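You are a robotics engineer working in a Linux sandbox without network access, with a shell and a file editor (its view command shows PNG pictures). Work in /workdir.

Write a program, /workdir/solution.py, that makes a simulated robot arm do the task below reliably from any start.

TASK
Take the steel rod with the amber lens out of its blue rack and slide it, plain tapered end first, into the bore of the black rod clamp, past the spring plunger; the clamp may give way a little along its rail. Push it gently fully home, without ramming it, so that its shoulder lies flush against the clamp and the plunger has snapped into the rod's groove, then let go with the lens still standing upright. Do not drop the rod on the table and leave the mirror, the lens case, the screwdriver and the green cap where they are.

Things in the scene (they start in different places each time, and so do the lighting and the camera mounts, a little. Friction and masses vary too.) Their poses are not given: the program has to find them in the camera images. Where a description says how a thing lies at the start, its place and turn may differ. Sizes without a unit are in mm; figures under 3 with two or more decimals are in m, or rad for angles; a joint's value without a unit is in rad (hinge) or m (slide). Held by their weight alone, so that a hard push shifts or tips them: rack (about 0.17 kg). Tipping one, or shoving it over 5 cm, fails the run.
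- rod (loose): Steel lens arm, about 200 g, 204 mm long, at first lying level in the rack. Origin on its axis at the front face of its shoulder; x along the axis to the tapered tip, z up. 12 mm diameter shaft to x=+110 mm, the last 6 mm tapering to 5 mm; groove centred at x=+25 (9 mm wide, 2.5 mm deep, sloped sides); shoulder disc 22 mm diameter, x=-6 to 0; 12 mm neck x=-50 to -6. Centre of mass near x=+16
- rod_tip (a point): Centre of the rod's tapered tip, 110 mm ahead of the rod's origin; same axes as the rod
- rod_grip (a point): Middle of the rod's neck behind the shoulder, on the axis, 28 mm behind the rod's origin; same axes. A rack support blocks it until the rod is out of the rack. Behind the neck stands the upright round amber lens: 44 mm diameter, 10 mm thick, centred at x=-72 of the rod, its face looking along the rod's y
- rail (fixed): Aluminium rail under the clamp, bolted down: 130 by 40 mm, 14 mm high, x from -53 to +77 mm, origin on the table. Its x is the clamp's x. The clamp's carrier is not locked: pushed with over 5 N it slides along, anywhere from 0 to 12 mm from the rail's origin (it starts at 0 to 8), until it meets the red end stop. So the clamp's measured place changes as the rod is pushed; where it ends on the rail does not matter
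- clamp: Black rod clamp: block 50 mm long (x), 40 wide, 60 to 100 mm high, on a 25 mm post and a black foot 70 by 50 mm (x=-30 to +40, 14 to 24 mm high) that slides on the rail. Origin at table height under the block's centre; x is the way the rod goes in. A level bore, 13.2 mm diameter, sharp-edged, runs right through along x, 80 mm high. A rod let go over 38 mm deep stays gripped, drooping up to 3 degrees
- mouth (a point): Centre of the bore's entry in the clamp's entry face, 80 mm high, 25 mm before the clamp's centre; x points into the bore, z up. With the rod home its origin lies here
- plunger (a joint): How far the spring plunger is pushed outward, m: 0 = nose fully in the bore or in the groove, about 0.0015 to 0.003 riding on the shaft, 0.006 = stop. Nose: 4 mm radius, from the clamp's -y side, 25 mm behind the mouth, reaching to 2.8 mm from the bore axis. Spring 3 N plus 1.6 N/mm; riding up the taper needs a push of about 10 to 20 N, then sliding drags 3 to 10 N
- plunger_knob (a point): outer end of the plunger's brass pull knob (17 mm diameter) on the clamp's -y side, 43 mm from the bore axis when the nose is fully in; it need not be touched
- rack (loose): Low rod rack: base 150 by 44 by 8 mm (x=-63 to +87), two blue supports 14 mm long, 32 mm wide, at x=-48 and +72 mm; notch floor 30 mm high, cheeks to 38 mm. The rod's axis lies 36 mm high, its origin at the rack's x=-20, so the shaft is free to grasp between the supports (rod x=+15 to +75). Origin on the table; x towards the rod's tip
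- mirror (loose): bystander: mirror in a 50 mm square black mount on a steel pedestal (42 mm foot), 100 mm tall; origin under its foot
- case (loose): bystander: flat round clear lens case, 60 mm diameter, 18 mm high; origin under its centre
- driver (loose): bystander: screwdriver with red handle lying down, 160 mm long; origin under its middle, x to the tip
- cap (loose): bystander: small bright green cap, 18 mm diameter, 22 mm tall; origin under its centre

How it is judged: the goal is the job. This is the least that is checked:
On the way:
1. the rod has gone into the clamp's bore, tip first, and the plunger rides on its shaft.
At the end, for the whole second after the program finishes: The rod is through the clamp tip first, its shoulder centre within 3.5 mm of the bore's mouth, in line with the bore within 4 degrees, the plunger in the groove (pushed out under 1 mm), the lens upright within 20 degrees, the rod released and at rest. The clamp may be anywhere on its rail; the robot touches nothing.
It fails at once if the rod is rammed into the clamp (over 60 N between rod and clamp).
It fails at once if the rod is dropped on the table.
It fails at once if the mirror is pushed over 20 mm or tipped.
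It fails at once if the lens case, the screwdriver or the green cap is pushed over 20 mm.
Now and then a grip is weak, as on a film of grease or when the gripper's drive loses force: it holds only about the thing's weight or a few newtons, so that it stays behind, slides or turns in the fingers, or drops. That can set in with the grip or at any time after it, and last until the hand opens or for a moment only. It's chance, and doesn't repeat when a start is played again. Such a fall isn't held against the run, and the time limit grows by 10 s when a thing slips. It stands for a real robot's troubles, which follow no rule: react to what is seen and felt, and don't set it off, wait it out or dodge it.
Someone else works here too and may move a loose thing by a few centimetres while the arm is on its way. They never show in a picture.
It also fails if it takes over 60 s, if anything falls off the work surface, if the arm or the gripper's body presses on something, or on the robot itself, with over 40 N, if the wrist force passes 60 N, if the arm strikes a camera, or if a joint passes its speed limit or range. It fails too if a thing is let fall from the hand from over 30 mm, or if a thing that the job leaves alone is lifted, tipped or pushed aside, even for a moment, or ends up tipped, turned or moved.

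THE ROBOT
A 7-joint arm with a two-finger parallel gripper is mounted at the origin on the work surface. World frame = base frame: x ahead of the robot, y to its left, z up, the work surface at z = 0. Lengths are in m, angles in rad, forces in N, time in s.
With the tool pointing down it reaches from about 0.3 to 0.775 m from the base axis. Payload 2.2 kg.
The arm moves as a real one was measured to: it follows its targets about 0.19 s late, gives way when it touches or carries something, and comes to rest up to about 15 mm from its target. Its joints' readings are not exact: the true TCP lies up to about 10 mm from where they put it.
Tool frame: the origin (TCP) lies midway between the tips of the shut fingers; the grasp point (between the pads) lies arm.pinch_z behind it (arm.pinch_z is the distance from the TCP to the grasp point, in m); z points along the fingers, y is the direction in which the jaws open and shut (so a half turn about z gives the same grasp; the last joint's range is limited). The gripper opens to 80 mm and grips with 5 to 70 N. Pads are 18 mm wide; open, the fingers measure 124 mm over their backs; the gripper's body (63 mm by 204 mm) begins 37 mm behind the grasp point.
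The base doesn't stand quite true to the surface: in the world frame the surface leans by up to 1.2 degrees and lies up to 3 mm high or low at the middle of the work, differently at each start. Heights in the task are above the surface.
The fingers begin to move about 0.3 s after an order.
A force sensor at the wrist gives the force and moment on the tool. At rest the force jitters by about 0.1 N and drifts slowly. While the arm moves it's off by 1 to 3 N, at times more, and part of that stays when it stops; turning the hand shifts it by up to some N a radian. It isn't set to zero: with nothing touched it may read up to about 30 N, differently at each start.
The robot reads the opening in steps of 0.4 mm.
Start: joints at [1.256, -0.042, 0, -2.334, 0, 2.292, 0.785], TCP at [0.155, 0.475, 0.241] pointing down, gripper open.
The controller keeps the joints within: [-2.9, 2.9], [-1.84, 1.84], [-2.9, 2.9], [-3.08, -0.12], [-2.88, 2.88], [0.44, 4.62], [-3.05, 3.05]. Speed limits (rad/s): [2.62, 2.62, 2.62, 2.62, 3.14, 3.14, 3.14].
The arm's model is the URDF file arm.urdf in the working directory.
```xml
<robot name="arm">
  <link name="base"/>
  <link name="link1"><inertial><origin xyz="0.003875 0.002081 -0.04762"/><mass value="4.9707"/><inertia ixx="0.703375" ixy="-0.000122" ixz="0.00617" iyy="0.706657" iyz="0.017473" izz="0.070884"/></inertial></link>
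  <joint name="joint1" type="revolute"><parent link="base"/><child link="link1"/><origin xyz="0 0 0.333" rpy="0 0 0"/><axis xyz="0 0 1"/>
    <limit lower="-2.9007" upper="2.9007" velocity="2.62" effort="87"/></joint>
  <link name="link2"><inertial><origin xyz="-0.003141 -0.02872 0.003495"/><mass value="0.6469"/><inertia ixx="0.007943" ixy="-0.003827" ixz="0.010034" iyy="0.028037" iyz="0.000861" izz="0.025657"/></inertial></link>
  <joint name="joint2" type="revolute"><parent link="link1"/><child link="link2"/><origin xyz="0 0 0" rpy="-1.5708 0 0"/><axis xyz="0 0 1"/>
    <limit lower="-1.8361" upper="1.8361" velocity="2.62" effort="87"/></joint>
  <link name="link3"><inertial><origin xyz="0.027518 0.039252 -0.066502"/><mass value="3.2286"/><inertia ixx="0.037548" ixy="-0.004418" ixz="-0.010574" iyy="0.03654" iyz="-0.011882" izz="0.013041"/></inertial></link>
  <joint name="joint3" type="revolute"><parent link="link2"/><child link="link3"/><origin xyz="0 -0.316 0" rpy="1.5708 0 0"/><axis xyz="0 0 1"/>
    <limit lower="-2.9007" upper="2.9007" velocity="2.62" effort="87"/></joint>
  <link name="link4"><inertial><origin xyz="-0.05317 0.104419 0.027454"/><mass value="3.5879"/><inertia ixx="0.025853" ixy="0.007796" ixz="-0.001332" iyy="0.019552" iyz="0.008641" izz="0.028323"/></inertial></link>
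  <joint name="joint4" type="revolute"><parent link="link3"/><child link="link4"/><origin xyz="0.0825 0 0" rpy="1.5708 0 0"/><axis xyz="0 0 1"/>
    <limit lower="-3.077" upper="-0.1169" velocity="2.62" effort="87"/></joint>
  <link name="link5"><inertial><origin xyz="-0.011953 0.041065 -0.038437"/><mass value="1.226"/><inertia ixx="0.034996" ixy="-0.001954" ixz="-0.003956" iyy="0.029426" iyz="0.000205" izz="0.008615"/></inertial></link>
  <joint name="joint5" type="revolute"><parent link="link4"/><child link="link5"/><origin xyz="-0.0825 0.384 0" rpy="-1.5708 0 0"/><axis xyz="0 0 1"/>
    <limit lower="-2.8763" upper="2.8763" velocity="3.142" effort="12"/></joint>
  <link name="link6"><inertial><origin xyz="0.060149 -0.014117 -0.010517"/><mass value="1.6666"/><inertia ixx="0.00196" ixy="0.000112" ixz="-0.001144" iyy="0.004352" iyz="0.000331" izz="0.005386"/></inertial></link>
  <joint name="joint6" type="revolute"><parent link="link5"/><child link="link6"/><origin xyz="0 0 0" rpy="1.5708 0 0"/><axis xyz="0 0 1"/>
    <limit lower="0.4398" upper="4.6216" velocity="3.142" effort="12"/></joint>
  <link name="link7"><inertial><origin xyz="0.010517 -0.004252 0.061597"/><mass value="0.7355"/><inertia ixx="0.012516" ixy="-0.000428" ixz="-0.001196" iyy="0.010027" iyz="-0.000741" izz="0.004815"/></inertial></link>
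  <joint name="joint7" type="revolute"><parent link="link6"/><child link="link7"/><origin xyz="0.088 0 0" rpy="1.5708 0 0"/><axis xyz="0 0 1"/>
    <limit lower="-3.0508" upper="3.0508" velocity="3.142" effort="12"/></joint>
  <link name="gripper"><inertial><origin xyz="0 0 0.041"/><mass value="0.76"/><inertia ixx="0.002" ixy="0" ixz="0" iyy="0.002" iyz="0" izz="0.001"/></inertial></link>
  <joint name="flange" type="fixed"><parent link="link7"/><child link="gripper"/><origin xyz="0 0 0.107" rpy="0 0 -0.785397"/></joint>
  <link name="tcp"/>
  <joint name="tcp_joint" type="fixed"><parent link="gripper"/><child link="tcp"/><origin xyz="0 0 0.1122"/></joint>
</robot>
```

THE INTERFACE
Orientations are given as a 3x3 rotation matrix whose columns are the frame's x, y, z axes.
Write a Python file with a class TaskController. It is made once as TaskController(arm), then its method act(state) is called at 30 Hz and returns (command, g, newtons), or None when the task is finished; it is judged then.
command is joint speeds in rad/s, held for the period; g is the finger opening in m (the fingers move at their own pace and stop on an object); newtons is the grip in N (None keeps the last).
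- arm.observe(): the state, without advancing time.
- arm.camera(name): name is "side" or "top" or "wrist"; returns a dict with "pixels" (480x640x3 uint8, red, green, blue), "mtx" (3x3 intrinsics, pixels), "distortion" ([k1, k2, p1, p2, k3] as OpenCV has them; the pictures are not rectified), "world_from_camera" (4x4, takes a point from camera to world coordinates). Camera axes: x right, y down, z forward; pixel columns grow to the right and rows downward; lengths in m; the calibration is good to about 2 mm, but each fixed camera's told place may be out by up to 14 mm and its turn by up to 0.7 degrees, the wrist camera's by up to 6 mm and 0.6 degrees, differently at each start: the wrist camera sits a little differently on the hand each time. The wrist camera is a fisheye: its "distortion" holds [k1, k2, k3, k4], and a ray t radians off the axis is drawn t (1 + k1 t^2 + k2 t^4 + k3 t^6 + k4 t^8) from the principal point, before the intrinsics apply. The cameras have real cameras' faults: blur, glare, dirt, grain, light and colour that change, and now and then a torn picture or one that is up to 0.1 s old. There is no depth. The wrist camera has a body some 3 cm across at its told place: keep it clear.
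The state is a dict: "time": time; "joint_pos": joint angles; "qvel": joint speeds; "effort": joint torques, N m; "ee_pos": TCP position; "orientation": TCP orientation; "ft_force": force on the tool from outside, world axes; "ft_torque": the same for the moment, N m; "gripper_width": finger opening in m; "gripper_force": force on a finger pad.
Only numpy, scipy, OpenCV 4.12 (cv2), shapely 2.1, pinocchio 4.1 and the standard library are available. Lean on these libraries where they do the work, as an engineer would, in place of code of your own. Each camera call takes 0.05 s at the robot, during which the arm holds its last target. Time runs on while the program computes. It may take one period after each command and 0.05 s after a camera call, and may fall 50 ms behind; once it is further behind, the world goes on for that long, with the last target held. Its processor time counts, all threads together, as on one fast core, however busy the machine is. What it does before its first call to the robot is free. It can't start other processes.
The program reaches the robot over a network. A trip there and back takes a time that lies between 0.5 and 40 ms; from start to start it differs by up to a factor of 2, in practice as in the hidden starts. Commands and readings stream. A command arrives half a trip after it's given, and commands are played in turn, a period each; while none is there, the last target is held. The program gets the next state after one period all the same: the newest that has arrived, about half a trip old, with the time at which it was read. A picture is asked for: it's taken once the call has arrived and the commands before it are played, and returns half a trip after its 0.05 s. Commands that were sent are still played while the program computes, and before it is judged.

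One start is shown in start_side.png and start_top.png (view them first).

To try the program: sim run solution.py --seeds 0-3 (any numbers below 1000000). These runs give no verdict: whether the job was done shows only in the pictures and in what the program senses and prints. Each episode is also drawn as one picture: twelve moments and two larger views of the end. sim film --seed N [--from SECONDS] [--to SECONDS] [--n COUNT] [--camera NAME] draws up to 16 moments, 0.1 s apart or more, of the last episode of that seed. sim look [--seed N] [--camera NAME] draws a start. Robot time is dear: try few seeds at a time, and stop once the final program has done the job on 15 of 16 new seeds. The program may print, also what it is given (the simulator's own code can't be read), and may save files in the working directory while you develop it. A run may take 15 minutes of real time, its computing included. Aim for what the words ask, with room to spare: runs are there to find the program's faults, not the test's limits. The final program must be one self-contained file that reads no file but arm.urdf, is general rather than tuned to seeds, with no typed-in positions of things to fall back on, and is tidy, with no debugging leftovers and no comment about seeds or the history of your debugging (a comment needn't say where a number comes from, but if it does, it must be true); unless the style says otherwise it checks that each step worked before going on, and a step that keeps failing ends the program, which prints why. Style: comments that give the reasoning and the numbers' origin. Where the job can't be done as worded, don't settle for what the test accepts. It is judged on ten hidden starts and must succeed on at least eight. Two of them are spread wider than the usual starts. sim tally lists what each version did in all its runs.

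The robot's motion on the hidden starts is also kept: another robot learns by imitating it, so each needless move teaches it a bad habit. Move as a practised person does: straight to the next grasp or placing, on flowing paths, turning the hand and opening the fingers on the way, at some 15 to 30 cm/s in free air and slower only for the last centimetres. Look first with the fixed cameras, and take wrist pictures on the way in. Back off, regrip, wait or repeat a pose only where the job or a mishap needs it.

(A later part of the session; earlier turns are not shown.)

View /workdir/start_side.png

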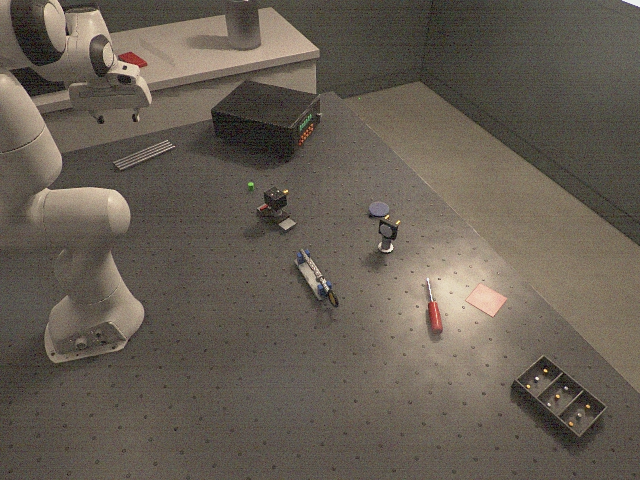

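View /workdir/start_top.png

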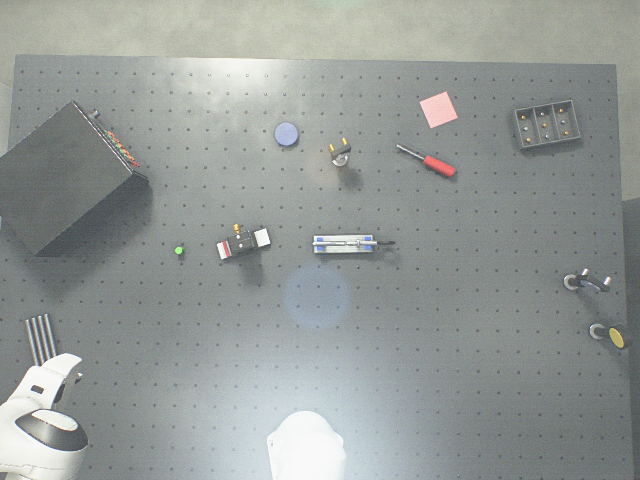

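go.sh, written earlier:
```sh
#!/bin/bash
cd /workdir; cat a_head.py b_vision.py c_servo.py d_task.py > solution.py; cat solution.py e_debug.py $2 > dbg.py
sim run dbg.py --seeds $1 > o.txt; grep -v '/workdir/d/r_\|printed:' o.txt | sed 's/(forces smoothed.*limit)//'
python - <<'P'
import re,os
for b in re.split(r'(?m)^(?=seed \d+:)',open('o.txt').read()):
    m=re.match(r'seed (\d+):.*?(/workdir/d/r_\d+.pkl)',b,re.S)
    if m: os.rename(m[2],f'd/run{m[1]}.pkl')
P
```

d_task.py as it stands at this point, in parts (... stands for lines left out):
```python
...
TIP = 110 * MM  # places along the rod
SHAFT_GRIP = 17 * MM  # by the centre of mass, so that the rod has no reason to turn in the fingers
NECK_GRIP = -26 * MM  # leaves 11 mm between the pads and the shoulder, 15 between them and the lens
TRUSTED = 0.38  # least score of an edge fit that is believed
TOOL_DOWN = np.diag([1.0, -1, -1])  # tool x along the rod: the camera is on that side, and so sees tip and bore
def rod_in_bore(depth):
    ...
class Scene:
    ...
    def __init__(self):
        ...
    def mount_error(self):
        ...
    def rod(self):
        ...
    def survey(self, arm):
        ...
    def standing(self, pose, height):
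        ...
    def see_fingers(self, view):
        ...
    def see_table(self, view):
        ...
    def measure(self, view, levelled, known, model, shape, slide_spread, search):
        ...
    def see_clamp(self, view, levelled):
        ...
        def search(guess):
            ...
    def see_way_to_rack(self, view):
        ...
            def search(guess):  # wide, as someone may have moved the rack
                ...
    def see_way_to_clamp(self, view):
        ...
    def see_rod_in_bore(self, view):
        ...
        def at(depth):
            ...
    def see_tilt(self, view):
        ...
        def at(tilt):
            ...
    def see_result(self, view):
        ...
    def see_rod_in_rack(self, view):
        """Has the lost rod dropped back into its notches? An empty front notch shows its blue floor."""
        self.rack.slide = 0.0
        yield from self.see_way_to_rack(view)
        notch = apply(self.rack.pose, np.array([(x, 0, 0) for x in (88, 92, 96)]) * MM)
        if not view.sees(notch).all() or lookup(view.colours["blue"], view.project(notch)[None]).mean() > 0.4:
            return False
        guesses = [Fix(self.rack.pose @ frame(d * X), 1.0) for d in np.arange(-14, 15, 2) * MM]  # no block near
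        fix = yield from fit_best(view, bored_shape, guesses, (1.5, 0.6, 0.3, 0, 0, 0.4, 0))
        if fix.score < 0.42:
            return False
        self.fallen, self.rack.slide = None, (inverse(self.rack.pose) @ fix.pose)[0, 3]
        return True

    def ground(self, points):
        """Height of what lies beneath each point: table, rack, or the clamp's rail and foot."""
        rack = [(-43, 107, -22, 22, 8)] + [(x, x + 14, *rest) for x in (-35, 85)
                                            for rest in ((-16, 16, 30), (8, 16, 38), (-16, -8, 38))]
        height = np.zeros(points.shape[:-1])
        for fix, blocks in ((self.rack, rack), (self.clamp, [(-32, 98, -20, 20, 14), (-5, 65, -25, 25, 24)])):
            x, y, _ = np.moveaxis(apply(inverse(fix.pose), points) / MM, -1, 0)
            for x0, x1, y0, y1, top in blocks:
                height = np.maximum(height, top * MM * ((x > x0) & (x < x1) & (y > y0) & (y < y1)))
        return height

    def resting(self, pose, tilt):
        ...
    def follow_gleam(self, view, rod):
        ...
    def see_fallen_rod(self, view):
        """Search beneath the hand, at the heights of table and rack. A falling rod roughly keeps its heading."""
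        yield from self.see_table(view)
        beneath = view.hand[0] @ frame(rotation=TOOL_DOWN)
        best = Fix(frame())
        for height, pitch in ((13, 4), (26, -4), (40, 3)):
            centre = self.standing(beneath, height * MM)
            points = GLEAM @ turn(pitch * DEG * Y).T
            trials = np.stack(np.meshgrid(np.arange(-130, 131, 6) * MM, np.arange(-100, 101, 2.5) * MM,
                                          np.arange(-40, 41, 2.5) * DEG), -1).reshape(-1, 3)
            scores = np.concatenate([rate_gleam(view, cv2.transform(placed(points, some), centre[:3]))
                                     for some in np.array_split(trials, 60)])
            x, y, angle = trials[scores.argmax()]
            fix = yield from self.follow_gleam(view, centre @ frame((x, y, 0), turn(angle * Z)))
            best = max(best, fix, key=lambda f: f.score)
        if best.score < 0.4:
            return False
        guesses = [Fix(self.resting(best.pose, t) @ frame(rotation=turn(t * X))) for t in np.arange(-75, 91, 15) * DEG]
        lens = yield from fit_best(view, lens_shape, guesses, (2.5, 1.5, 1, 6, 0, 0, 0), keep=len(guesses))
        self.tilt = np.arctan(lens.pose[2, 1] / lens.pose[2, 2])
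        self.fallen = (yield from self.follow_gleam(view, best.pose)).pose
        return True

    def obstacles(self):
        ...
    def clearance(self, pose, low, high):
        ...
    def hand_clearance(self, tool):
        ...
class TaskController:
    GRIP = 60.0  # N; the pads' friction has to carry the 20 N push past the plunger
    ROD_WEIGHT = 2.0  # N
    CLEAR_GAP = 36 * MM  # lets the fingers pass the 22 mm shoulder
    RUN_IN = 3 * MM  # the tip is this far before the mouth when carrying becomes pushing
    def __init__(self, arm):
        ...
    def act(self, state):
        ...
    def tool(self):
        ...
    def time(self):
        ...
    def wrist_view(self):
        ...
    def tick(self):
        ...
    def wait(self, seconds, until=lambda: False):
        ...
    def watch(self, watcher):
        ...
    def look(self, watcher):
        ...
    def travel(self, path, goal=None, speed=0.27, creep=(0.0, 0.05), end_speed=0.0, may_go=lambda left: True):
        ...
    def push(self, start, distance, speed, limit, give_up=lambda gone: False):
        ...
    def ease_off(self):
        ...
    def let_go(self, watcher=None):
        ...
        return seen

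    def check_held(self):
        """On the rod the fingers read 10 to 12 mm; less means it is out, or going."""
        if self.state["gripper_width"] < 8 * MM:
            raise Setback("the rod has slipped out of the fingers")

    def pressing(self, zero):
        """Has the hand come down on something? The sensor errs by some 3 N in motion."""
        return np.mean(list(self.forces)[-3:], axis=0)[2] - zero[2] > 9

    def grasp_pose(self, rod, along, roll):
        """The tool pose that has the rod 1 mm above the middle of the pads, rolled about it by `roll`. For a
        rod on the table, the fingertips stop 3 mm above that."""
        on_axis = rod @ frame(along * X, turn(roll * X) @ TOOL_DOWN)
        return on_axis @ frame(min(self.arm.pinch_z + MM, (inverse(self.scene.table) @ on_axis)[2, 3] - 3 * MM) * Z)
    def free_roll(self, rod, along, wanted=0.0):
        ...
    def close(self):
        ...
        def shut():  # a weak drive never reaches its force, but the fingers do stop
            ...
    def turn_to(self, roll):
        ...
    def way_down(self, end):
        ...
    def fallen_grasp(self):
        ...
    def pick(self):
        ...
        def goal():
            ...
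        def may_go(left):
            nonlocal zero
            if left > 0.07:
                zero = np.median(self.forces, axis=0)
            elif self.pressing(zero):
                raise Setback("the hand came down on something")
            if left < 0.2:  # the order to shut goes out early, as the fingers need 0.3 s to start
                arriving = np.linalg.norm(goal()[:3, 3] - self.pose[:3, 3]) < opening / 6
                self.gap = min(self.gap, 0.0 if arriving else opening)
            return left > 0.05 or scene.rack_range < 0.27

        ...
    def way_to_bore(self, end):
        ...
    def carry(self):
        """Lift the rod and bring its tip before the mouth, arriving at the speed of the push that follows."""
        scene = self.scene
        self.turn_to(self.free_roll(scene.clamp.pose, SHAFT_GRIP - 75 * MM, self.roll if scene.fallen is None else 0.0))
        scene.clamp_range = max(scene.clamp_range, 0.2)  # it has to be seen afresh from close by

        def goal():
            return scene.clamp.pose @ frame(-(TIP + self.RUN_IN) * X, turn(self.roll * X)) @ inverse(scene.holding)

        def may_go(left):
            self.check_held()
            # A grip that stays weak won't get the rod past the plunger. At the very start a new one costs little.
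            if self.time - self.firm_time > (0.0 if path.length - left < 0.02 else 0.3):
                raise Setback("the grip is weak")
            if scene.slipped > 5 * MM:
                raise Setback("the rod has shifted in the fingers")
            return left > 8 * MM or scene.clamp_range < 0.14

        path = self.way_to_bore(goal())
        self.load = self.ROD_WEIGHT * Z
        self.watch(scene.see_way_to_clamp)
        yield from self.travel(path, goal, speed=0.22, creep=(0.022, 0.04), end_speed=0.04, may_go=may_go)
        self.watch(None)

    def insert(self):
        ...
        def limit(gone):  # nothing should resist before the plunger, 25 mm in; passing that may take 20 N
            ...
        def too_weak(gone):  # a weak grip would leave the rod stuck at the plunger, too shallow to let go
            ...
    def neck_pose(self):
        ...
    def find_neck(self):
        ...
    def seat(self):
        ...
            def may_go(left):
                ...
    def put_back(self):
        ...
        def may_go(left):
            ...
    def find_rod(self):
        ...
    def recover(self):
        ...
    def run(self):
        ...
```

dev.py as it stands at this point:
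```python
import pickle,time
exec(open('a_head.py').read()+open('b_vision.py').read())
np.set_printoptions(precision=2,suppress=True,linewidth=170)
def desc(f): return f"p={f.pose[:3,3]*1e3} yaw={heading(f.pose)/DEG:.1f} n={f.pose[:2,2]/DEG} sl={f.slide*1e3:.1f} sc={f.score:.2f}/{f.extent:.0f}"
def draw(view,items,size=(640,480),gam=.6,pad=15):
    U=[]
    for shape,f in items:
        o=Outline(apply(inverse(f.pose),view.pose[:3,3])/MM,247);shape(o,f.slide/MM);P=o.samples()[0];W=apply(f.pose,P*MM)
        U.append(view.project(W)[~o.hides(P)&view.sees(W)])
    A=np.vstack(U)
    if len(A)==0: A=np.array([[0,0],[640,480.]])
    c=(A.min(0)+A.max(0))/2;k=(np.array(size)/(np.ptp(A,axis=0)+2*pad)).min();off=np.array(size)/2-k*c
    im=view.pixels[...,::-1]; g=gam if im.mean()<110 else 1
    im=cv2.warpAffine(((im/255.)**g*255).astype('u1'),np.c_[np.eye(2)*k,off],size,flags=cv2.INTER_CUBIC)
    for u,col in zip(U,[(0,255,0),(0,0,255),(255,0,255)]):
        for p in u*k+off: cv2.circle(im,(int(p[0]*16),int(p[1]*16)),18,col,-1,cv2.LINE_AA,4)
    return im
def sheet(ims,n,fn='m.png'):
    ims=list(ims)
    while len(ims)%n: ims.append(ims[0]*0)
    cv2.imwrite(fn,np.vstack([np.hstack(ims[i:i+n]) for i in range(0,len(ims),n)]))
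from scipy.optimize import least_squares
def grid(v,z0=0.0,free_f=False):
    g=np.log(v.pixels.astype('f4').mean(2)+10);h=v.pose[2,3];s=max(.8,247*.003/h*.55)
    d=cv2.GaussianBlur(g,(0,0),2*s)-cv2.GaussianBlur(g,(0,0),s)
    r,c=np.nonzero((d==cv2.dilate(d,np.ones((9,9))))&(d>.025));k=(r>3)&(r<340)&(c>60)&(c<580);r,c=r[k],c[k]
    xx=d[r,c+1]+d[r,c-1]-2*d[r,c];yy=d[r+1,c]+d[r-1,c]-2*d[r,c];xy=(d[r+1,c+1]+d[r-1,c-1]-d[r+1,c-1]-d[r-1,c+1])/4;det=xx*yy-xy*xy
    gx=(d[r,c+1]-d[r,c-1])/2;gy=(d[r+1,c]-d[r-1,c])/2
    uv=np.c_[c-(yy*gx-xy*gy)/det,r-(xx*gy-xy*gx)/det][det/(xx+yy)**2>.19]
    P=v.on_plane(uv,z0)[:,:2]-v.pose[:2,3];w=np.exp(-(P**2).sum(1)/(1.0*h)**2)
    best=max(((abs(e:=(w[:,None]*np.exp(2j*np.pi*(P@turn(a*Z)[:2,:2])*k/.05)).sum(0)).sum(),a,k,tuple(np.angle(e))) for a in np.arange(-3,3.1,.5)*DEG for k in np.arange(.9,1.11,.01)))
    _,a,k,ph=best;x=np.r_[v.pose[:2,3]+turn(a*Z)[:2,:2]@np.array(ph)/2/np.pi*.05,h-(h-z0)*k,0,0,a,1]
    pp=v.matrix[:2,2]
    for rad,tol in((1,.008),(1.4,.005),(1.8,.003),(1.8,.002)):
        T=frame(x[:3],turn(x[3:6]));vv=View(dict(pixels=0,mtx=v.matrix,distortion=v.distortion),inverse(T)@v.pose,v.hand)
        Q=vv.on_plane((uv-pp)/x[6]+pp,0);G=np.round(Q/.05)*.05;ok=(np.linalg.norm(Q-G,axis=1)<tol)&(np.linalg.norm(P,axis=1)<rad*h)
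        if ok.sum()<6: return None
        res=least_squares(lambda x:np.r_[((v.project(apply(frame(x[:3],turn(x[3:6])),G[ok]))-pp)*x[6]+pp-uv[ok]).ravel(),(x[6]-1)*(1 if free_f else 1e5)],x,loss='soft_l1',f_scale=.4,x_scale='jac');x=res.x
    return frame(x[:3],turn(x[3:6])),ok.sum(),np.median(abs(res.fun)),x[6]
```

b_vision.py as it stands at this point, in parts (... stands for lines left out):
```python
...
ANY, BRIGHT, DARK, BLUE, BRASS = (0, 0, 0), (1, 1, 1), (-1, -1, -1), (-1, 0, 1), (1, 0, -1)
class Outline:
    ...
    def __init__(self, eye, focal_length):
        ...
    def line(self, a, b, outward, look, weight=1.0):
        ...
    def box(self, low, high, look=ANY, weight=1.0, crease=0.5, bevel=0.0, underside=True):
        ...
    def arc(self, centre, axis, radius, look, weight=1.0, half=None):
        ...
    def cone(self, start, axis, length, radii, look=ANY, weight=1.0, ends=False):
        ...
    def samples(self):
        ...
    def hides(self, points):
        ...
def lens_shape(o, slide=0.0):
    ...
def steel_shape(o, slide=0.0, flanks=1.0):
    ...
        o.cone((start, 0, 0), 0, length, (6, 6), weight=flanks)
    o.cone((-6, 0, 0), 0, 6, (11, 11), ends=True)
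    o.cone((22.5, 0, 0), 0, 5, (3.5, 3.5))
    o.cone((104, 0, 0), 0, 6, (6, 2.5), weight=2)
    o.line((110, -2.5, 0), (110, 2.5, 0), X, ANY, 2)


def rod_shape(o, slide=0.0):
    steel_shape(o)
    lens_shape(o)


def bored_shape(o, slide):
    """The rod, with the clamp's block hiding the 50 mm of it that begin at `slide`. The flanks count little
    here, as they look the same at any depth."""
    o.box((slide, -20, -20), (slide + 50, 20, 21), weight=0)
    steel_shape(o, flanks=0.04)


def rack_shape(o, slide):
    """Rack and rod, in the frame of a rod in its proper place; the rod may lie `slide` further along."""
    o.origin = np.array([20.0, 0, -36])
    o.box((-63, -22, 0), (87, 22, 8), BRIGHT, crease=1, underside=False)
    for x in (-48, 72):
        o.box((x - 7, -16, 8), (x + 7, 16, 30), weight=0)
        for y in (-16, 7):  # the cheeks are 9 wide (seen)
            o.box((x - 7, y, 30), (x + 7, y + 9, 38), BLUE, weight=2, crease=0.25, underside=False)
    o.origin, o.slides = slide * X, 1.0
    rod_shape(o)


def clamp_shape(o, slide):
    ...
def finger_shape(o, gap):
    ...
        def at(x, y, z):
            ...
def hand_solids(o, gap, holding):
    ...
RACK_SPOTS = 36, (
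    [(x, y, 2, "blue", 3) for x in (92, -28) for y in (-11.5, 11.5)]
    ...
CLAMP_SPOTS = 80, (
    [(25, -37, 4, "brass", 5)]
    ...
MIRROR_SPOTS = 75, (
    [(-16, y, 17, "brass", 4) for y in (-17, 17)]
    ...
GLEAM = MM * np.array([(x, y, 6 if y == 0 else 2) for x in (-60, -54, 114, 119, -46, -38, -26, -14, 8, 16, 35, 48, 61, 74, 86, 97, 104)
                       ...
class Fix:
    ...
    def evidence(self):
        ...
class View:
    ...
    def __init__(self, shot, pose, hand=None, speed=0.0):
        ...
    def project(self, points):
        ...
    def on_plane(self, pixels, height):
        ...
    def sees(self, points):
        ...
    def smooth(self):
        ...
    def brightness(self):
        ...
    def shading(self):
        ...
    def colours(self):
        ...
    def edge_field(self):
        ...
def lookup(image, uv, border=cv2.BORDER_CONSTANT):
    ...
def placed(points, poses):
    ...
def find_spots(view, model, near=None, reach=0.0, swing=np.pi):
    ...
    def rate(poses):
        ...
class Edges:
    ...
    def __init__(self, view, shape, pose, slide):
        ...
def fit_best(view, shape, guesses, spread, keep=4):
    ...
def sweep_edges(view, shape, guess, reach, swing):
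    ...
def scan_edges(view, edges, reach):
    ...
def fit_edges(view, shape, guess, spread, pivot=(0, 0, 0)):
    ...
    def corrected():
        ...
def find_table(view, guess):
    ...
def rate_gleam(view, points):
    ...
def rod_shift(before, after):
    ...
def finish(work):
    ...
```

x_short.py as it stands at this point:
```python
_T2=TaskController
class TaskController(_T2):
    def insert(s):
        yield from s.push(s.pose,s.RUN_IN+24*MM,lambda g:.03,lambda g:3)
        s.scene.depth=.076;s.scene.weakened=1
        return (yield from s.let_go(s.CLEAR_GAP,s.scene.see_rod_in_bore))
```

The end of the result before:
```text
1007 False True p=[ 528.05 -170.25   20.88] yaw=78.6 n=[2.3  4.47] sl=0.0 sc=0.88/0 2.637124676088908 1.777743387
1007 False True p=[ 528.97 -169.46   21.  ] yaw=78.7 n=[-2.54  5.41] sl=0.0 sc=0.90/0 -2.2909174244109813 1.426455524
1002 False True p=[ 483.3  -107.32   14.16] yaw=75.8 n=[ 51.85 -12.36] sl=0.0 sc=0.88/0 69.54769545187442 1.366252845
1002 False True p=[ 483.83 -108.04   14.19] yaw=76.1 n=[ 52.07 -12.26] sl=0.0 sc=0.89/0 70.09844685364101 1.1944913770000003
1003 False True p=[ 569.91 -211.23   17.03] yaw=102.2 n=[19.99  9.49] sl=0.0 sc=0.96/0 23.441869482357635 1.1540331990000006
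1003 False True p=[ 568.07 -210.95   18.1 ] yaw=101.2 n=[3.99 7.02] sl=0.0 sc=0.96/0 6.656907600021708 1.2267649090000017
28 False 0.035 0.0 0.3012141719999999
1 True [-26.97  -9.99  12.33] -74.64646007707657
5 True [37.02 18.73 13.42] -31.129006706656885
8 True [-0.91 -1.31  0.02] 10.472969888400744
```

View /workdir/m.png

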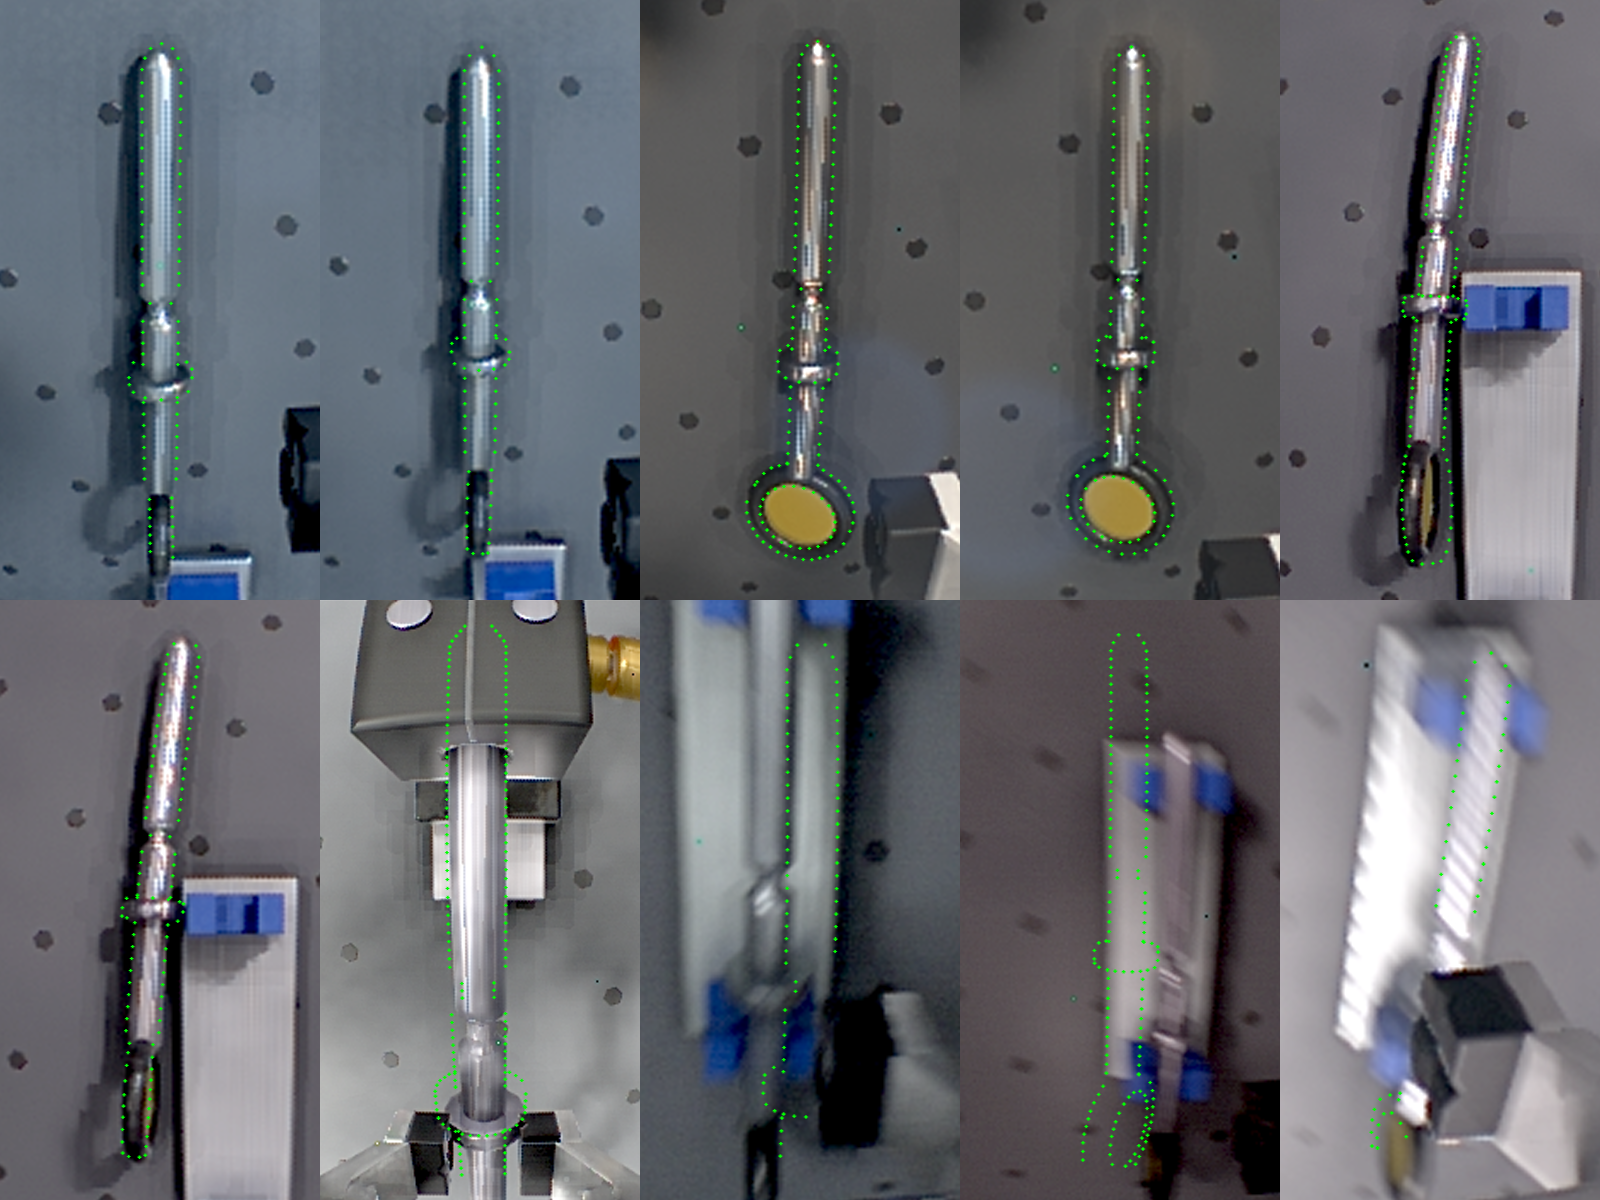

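```bash
cd /workdir; python - <<'E'
s=open('d_task.py').read()
a=s.index("        guesses = [Fix(self.rack.pose @ frame(d * X), 1.0)");b=s.index("    def ground(")
s=s[:a]+'''        guesses = [Fix(self.resting(self.rack.pose @ frame(d * X), self.tilt)) for d in np.arange(-14, 80, 2) * MM]
        fix = yield from fit_best(view, marks_shape, guesses, (1.5, 0.6, 0.3, 0, 0, 0.4, 0), keep=8)
        if fix.score < 0.32:
            return False
        slide = (inverse(self.rack.pose) @ fix.pose)[0, 3]
        # Over 14 mm forward, the lens has ridden up on the rear support.
        self.fallen, self.rack.slide = (None, slide) if slide < 14 * MM else (fix.pose, 0.0)
        return True

'''+s[b:]
s=s.replace("if best.score < 0.4:\n            return False\n        guesses","if best.score < 0.55:\n            return False\n        guesses")
s=s.replace('''            return left > 8 * MM or scene.clamp_range < 0.14
''','''            if self.pressing(zero, 13):
                raise Setback("the rod has run into something")
            return left > 8 * MM or scene.clamp_range < 0.14
''').replace("        path = self.way_to_bore(goal())\n","        path, zero = self.way_to_bore(goal()), np.median(self.forces, axis=0)\n")
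s=s.replace('''    def pressing(self, zero):
        """Has the hand come down on something? The sensor errs by some 3 N in motion."""
        return np.mean(list(self.forces)[-3:], axis=0)[2] - zero[2] > 9
''','''    def pressing(self, zero, newtons):
        """Has the hand met something? `newtons` must be well over the sensor's error of some 3 N in motion."""
        return np.linalg.norm(np.mean(list(self.forces)[-3:], axis=0) - zero) > newtons
''').replace("elif self.pressing(zero):","elif self.pressing(zero, 9):")
open('d_task.py','w').write(s)
s=open('b_vision.py').read()
a=s.index("def bored_shape");b=s.index("def rack_shape")
s=s[:a]+'''def marks_shape(o, slide=0.0):
    """For placing the rod lengthwise: its flanks look the same all along, so they hardly count."""
    steel_shape(o, flanks=0.04)


def bored_shape(o, slide):
    """The same, with the clamp's block hiding the 50 mm of the rod that begin at `slide`."""
    o.box((slide, -20, -20), (slide + 50, 20, 21), weight=0)
    marks_shape(o)


'''+s[b:]
s=s.replace('''def rod_shape(o, slide=0.0):
    steel_shape(o)
    lens_shape(o)


''','').replace("    rod_shape(o)\n","    steel_shape(o)\n    lens_shape(o)\n")
open('b_vision.py','w').write(s)
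E
echo 'def rod_shape(o,s=0): steel_shape(o);lens_shape(o)' >> dev.py
sed -i 's/s.let_go(s.CLEAR_GAP,/s.let_go(/' x_short.py
./go.sh 2-3 x_drop.py; ./go.sh 6 x_short.py
```

```text
seed 2: ran (32.24 s, 3.02 s of it while the program computed)
  peaks : {'wrist_N': 20.44, 'joint_speed': 0.64}
    0.0:pick 5.7:carry At 6.9 s staged drop.
    At 6.9 s gone.
    6.9:recover/find_rod 8.3:pick At 14.9 s the wrist camera gives no steady place to go to.
    14.9:recover/find_rod 16.4:pick 18.6:carry 20.9:insert 23.2:seat The rod is home (seen): shoulder 0.0 mm from the clamp, lens 2 degrees from upright.
    30.5: 
seed 3: ran (31.45 s, 2.05 s of it while the program computed)
  peaks : {'wrist_N': 16.27, 'joint_speed': 0.65}
    0.0:pick 5.6:carry At 6.8 s staged drop.
    At 6.8 s gone.
    6.8:recover/find_rod 8.4:pick 11.3:carry At 13.9 s the rod has shifted in the fingers.
    13.9:recover/put_back 17.4:pick 18.0:carry 20.7:insert 23.2:seat The rod is home (seen): shoulder 0.4 mm from the clamp, lens 6 degrees from upright.
    30.0: 
seed 2 drawn, picture: /workdir/pics/film_33_2.png
seed 3 drawn, picture: /workdir/pics/film_33_3.png
2 run
seed 6: stopped at 42.28 s: the program stopped with an error, or used up its computing time (42.28 s, 5.62 s of it while the program computed)
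  peaks : {'wrist_N': 9.59, 'joint_speed': 0.55}
    Traceback (most recent call last):
      File "/workdir/dbg.py", line 1596, in act
    OSError: [Errno 27] File too large
    0.0:pick 4.5:carry 6.7:insert 8.2:find_neck At 8.7 s the rod is not in the bore.
    8.7:recover/find_rod 9.8:pick At 12.6 s the fingers did not shut on the rod.
    12.6:recover/find_rod 14.4:pick At 17.0 s the fingers did not shut on the rod.
    17.0:recover/find_rod 18.9:pick At 21.5 s the fingers did not shut on the rod.
    21.5:recover/find_rod 23.4:pick At 26.1 s the fingers did not shut on the rod.
    26.1:recover/find_rod 27.9:pick At 34.4 s the wrist camera gives no steady place to go to.
    34.4:recover/find_rod 35.8:pick Giving up: too many setbacks, the last being that the wrist camera gives no steady place to go to.
    42.3: 
seed 6 drawn, picture: /workdir/pics/film_34_6.png
1 run
```

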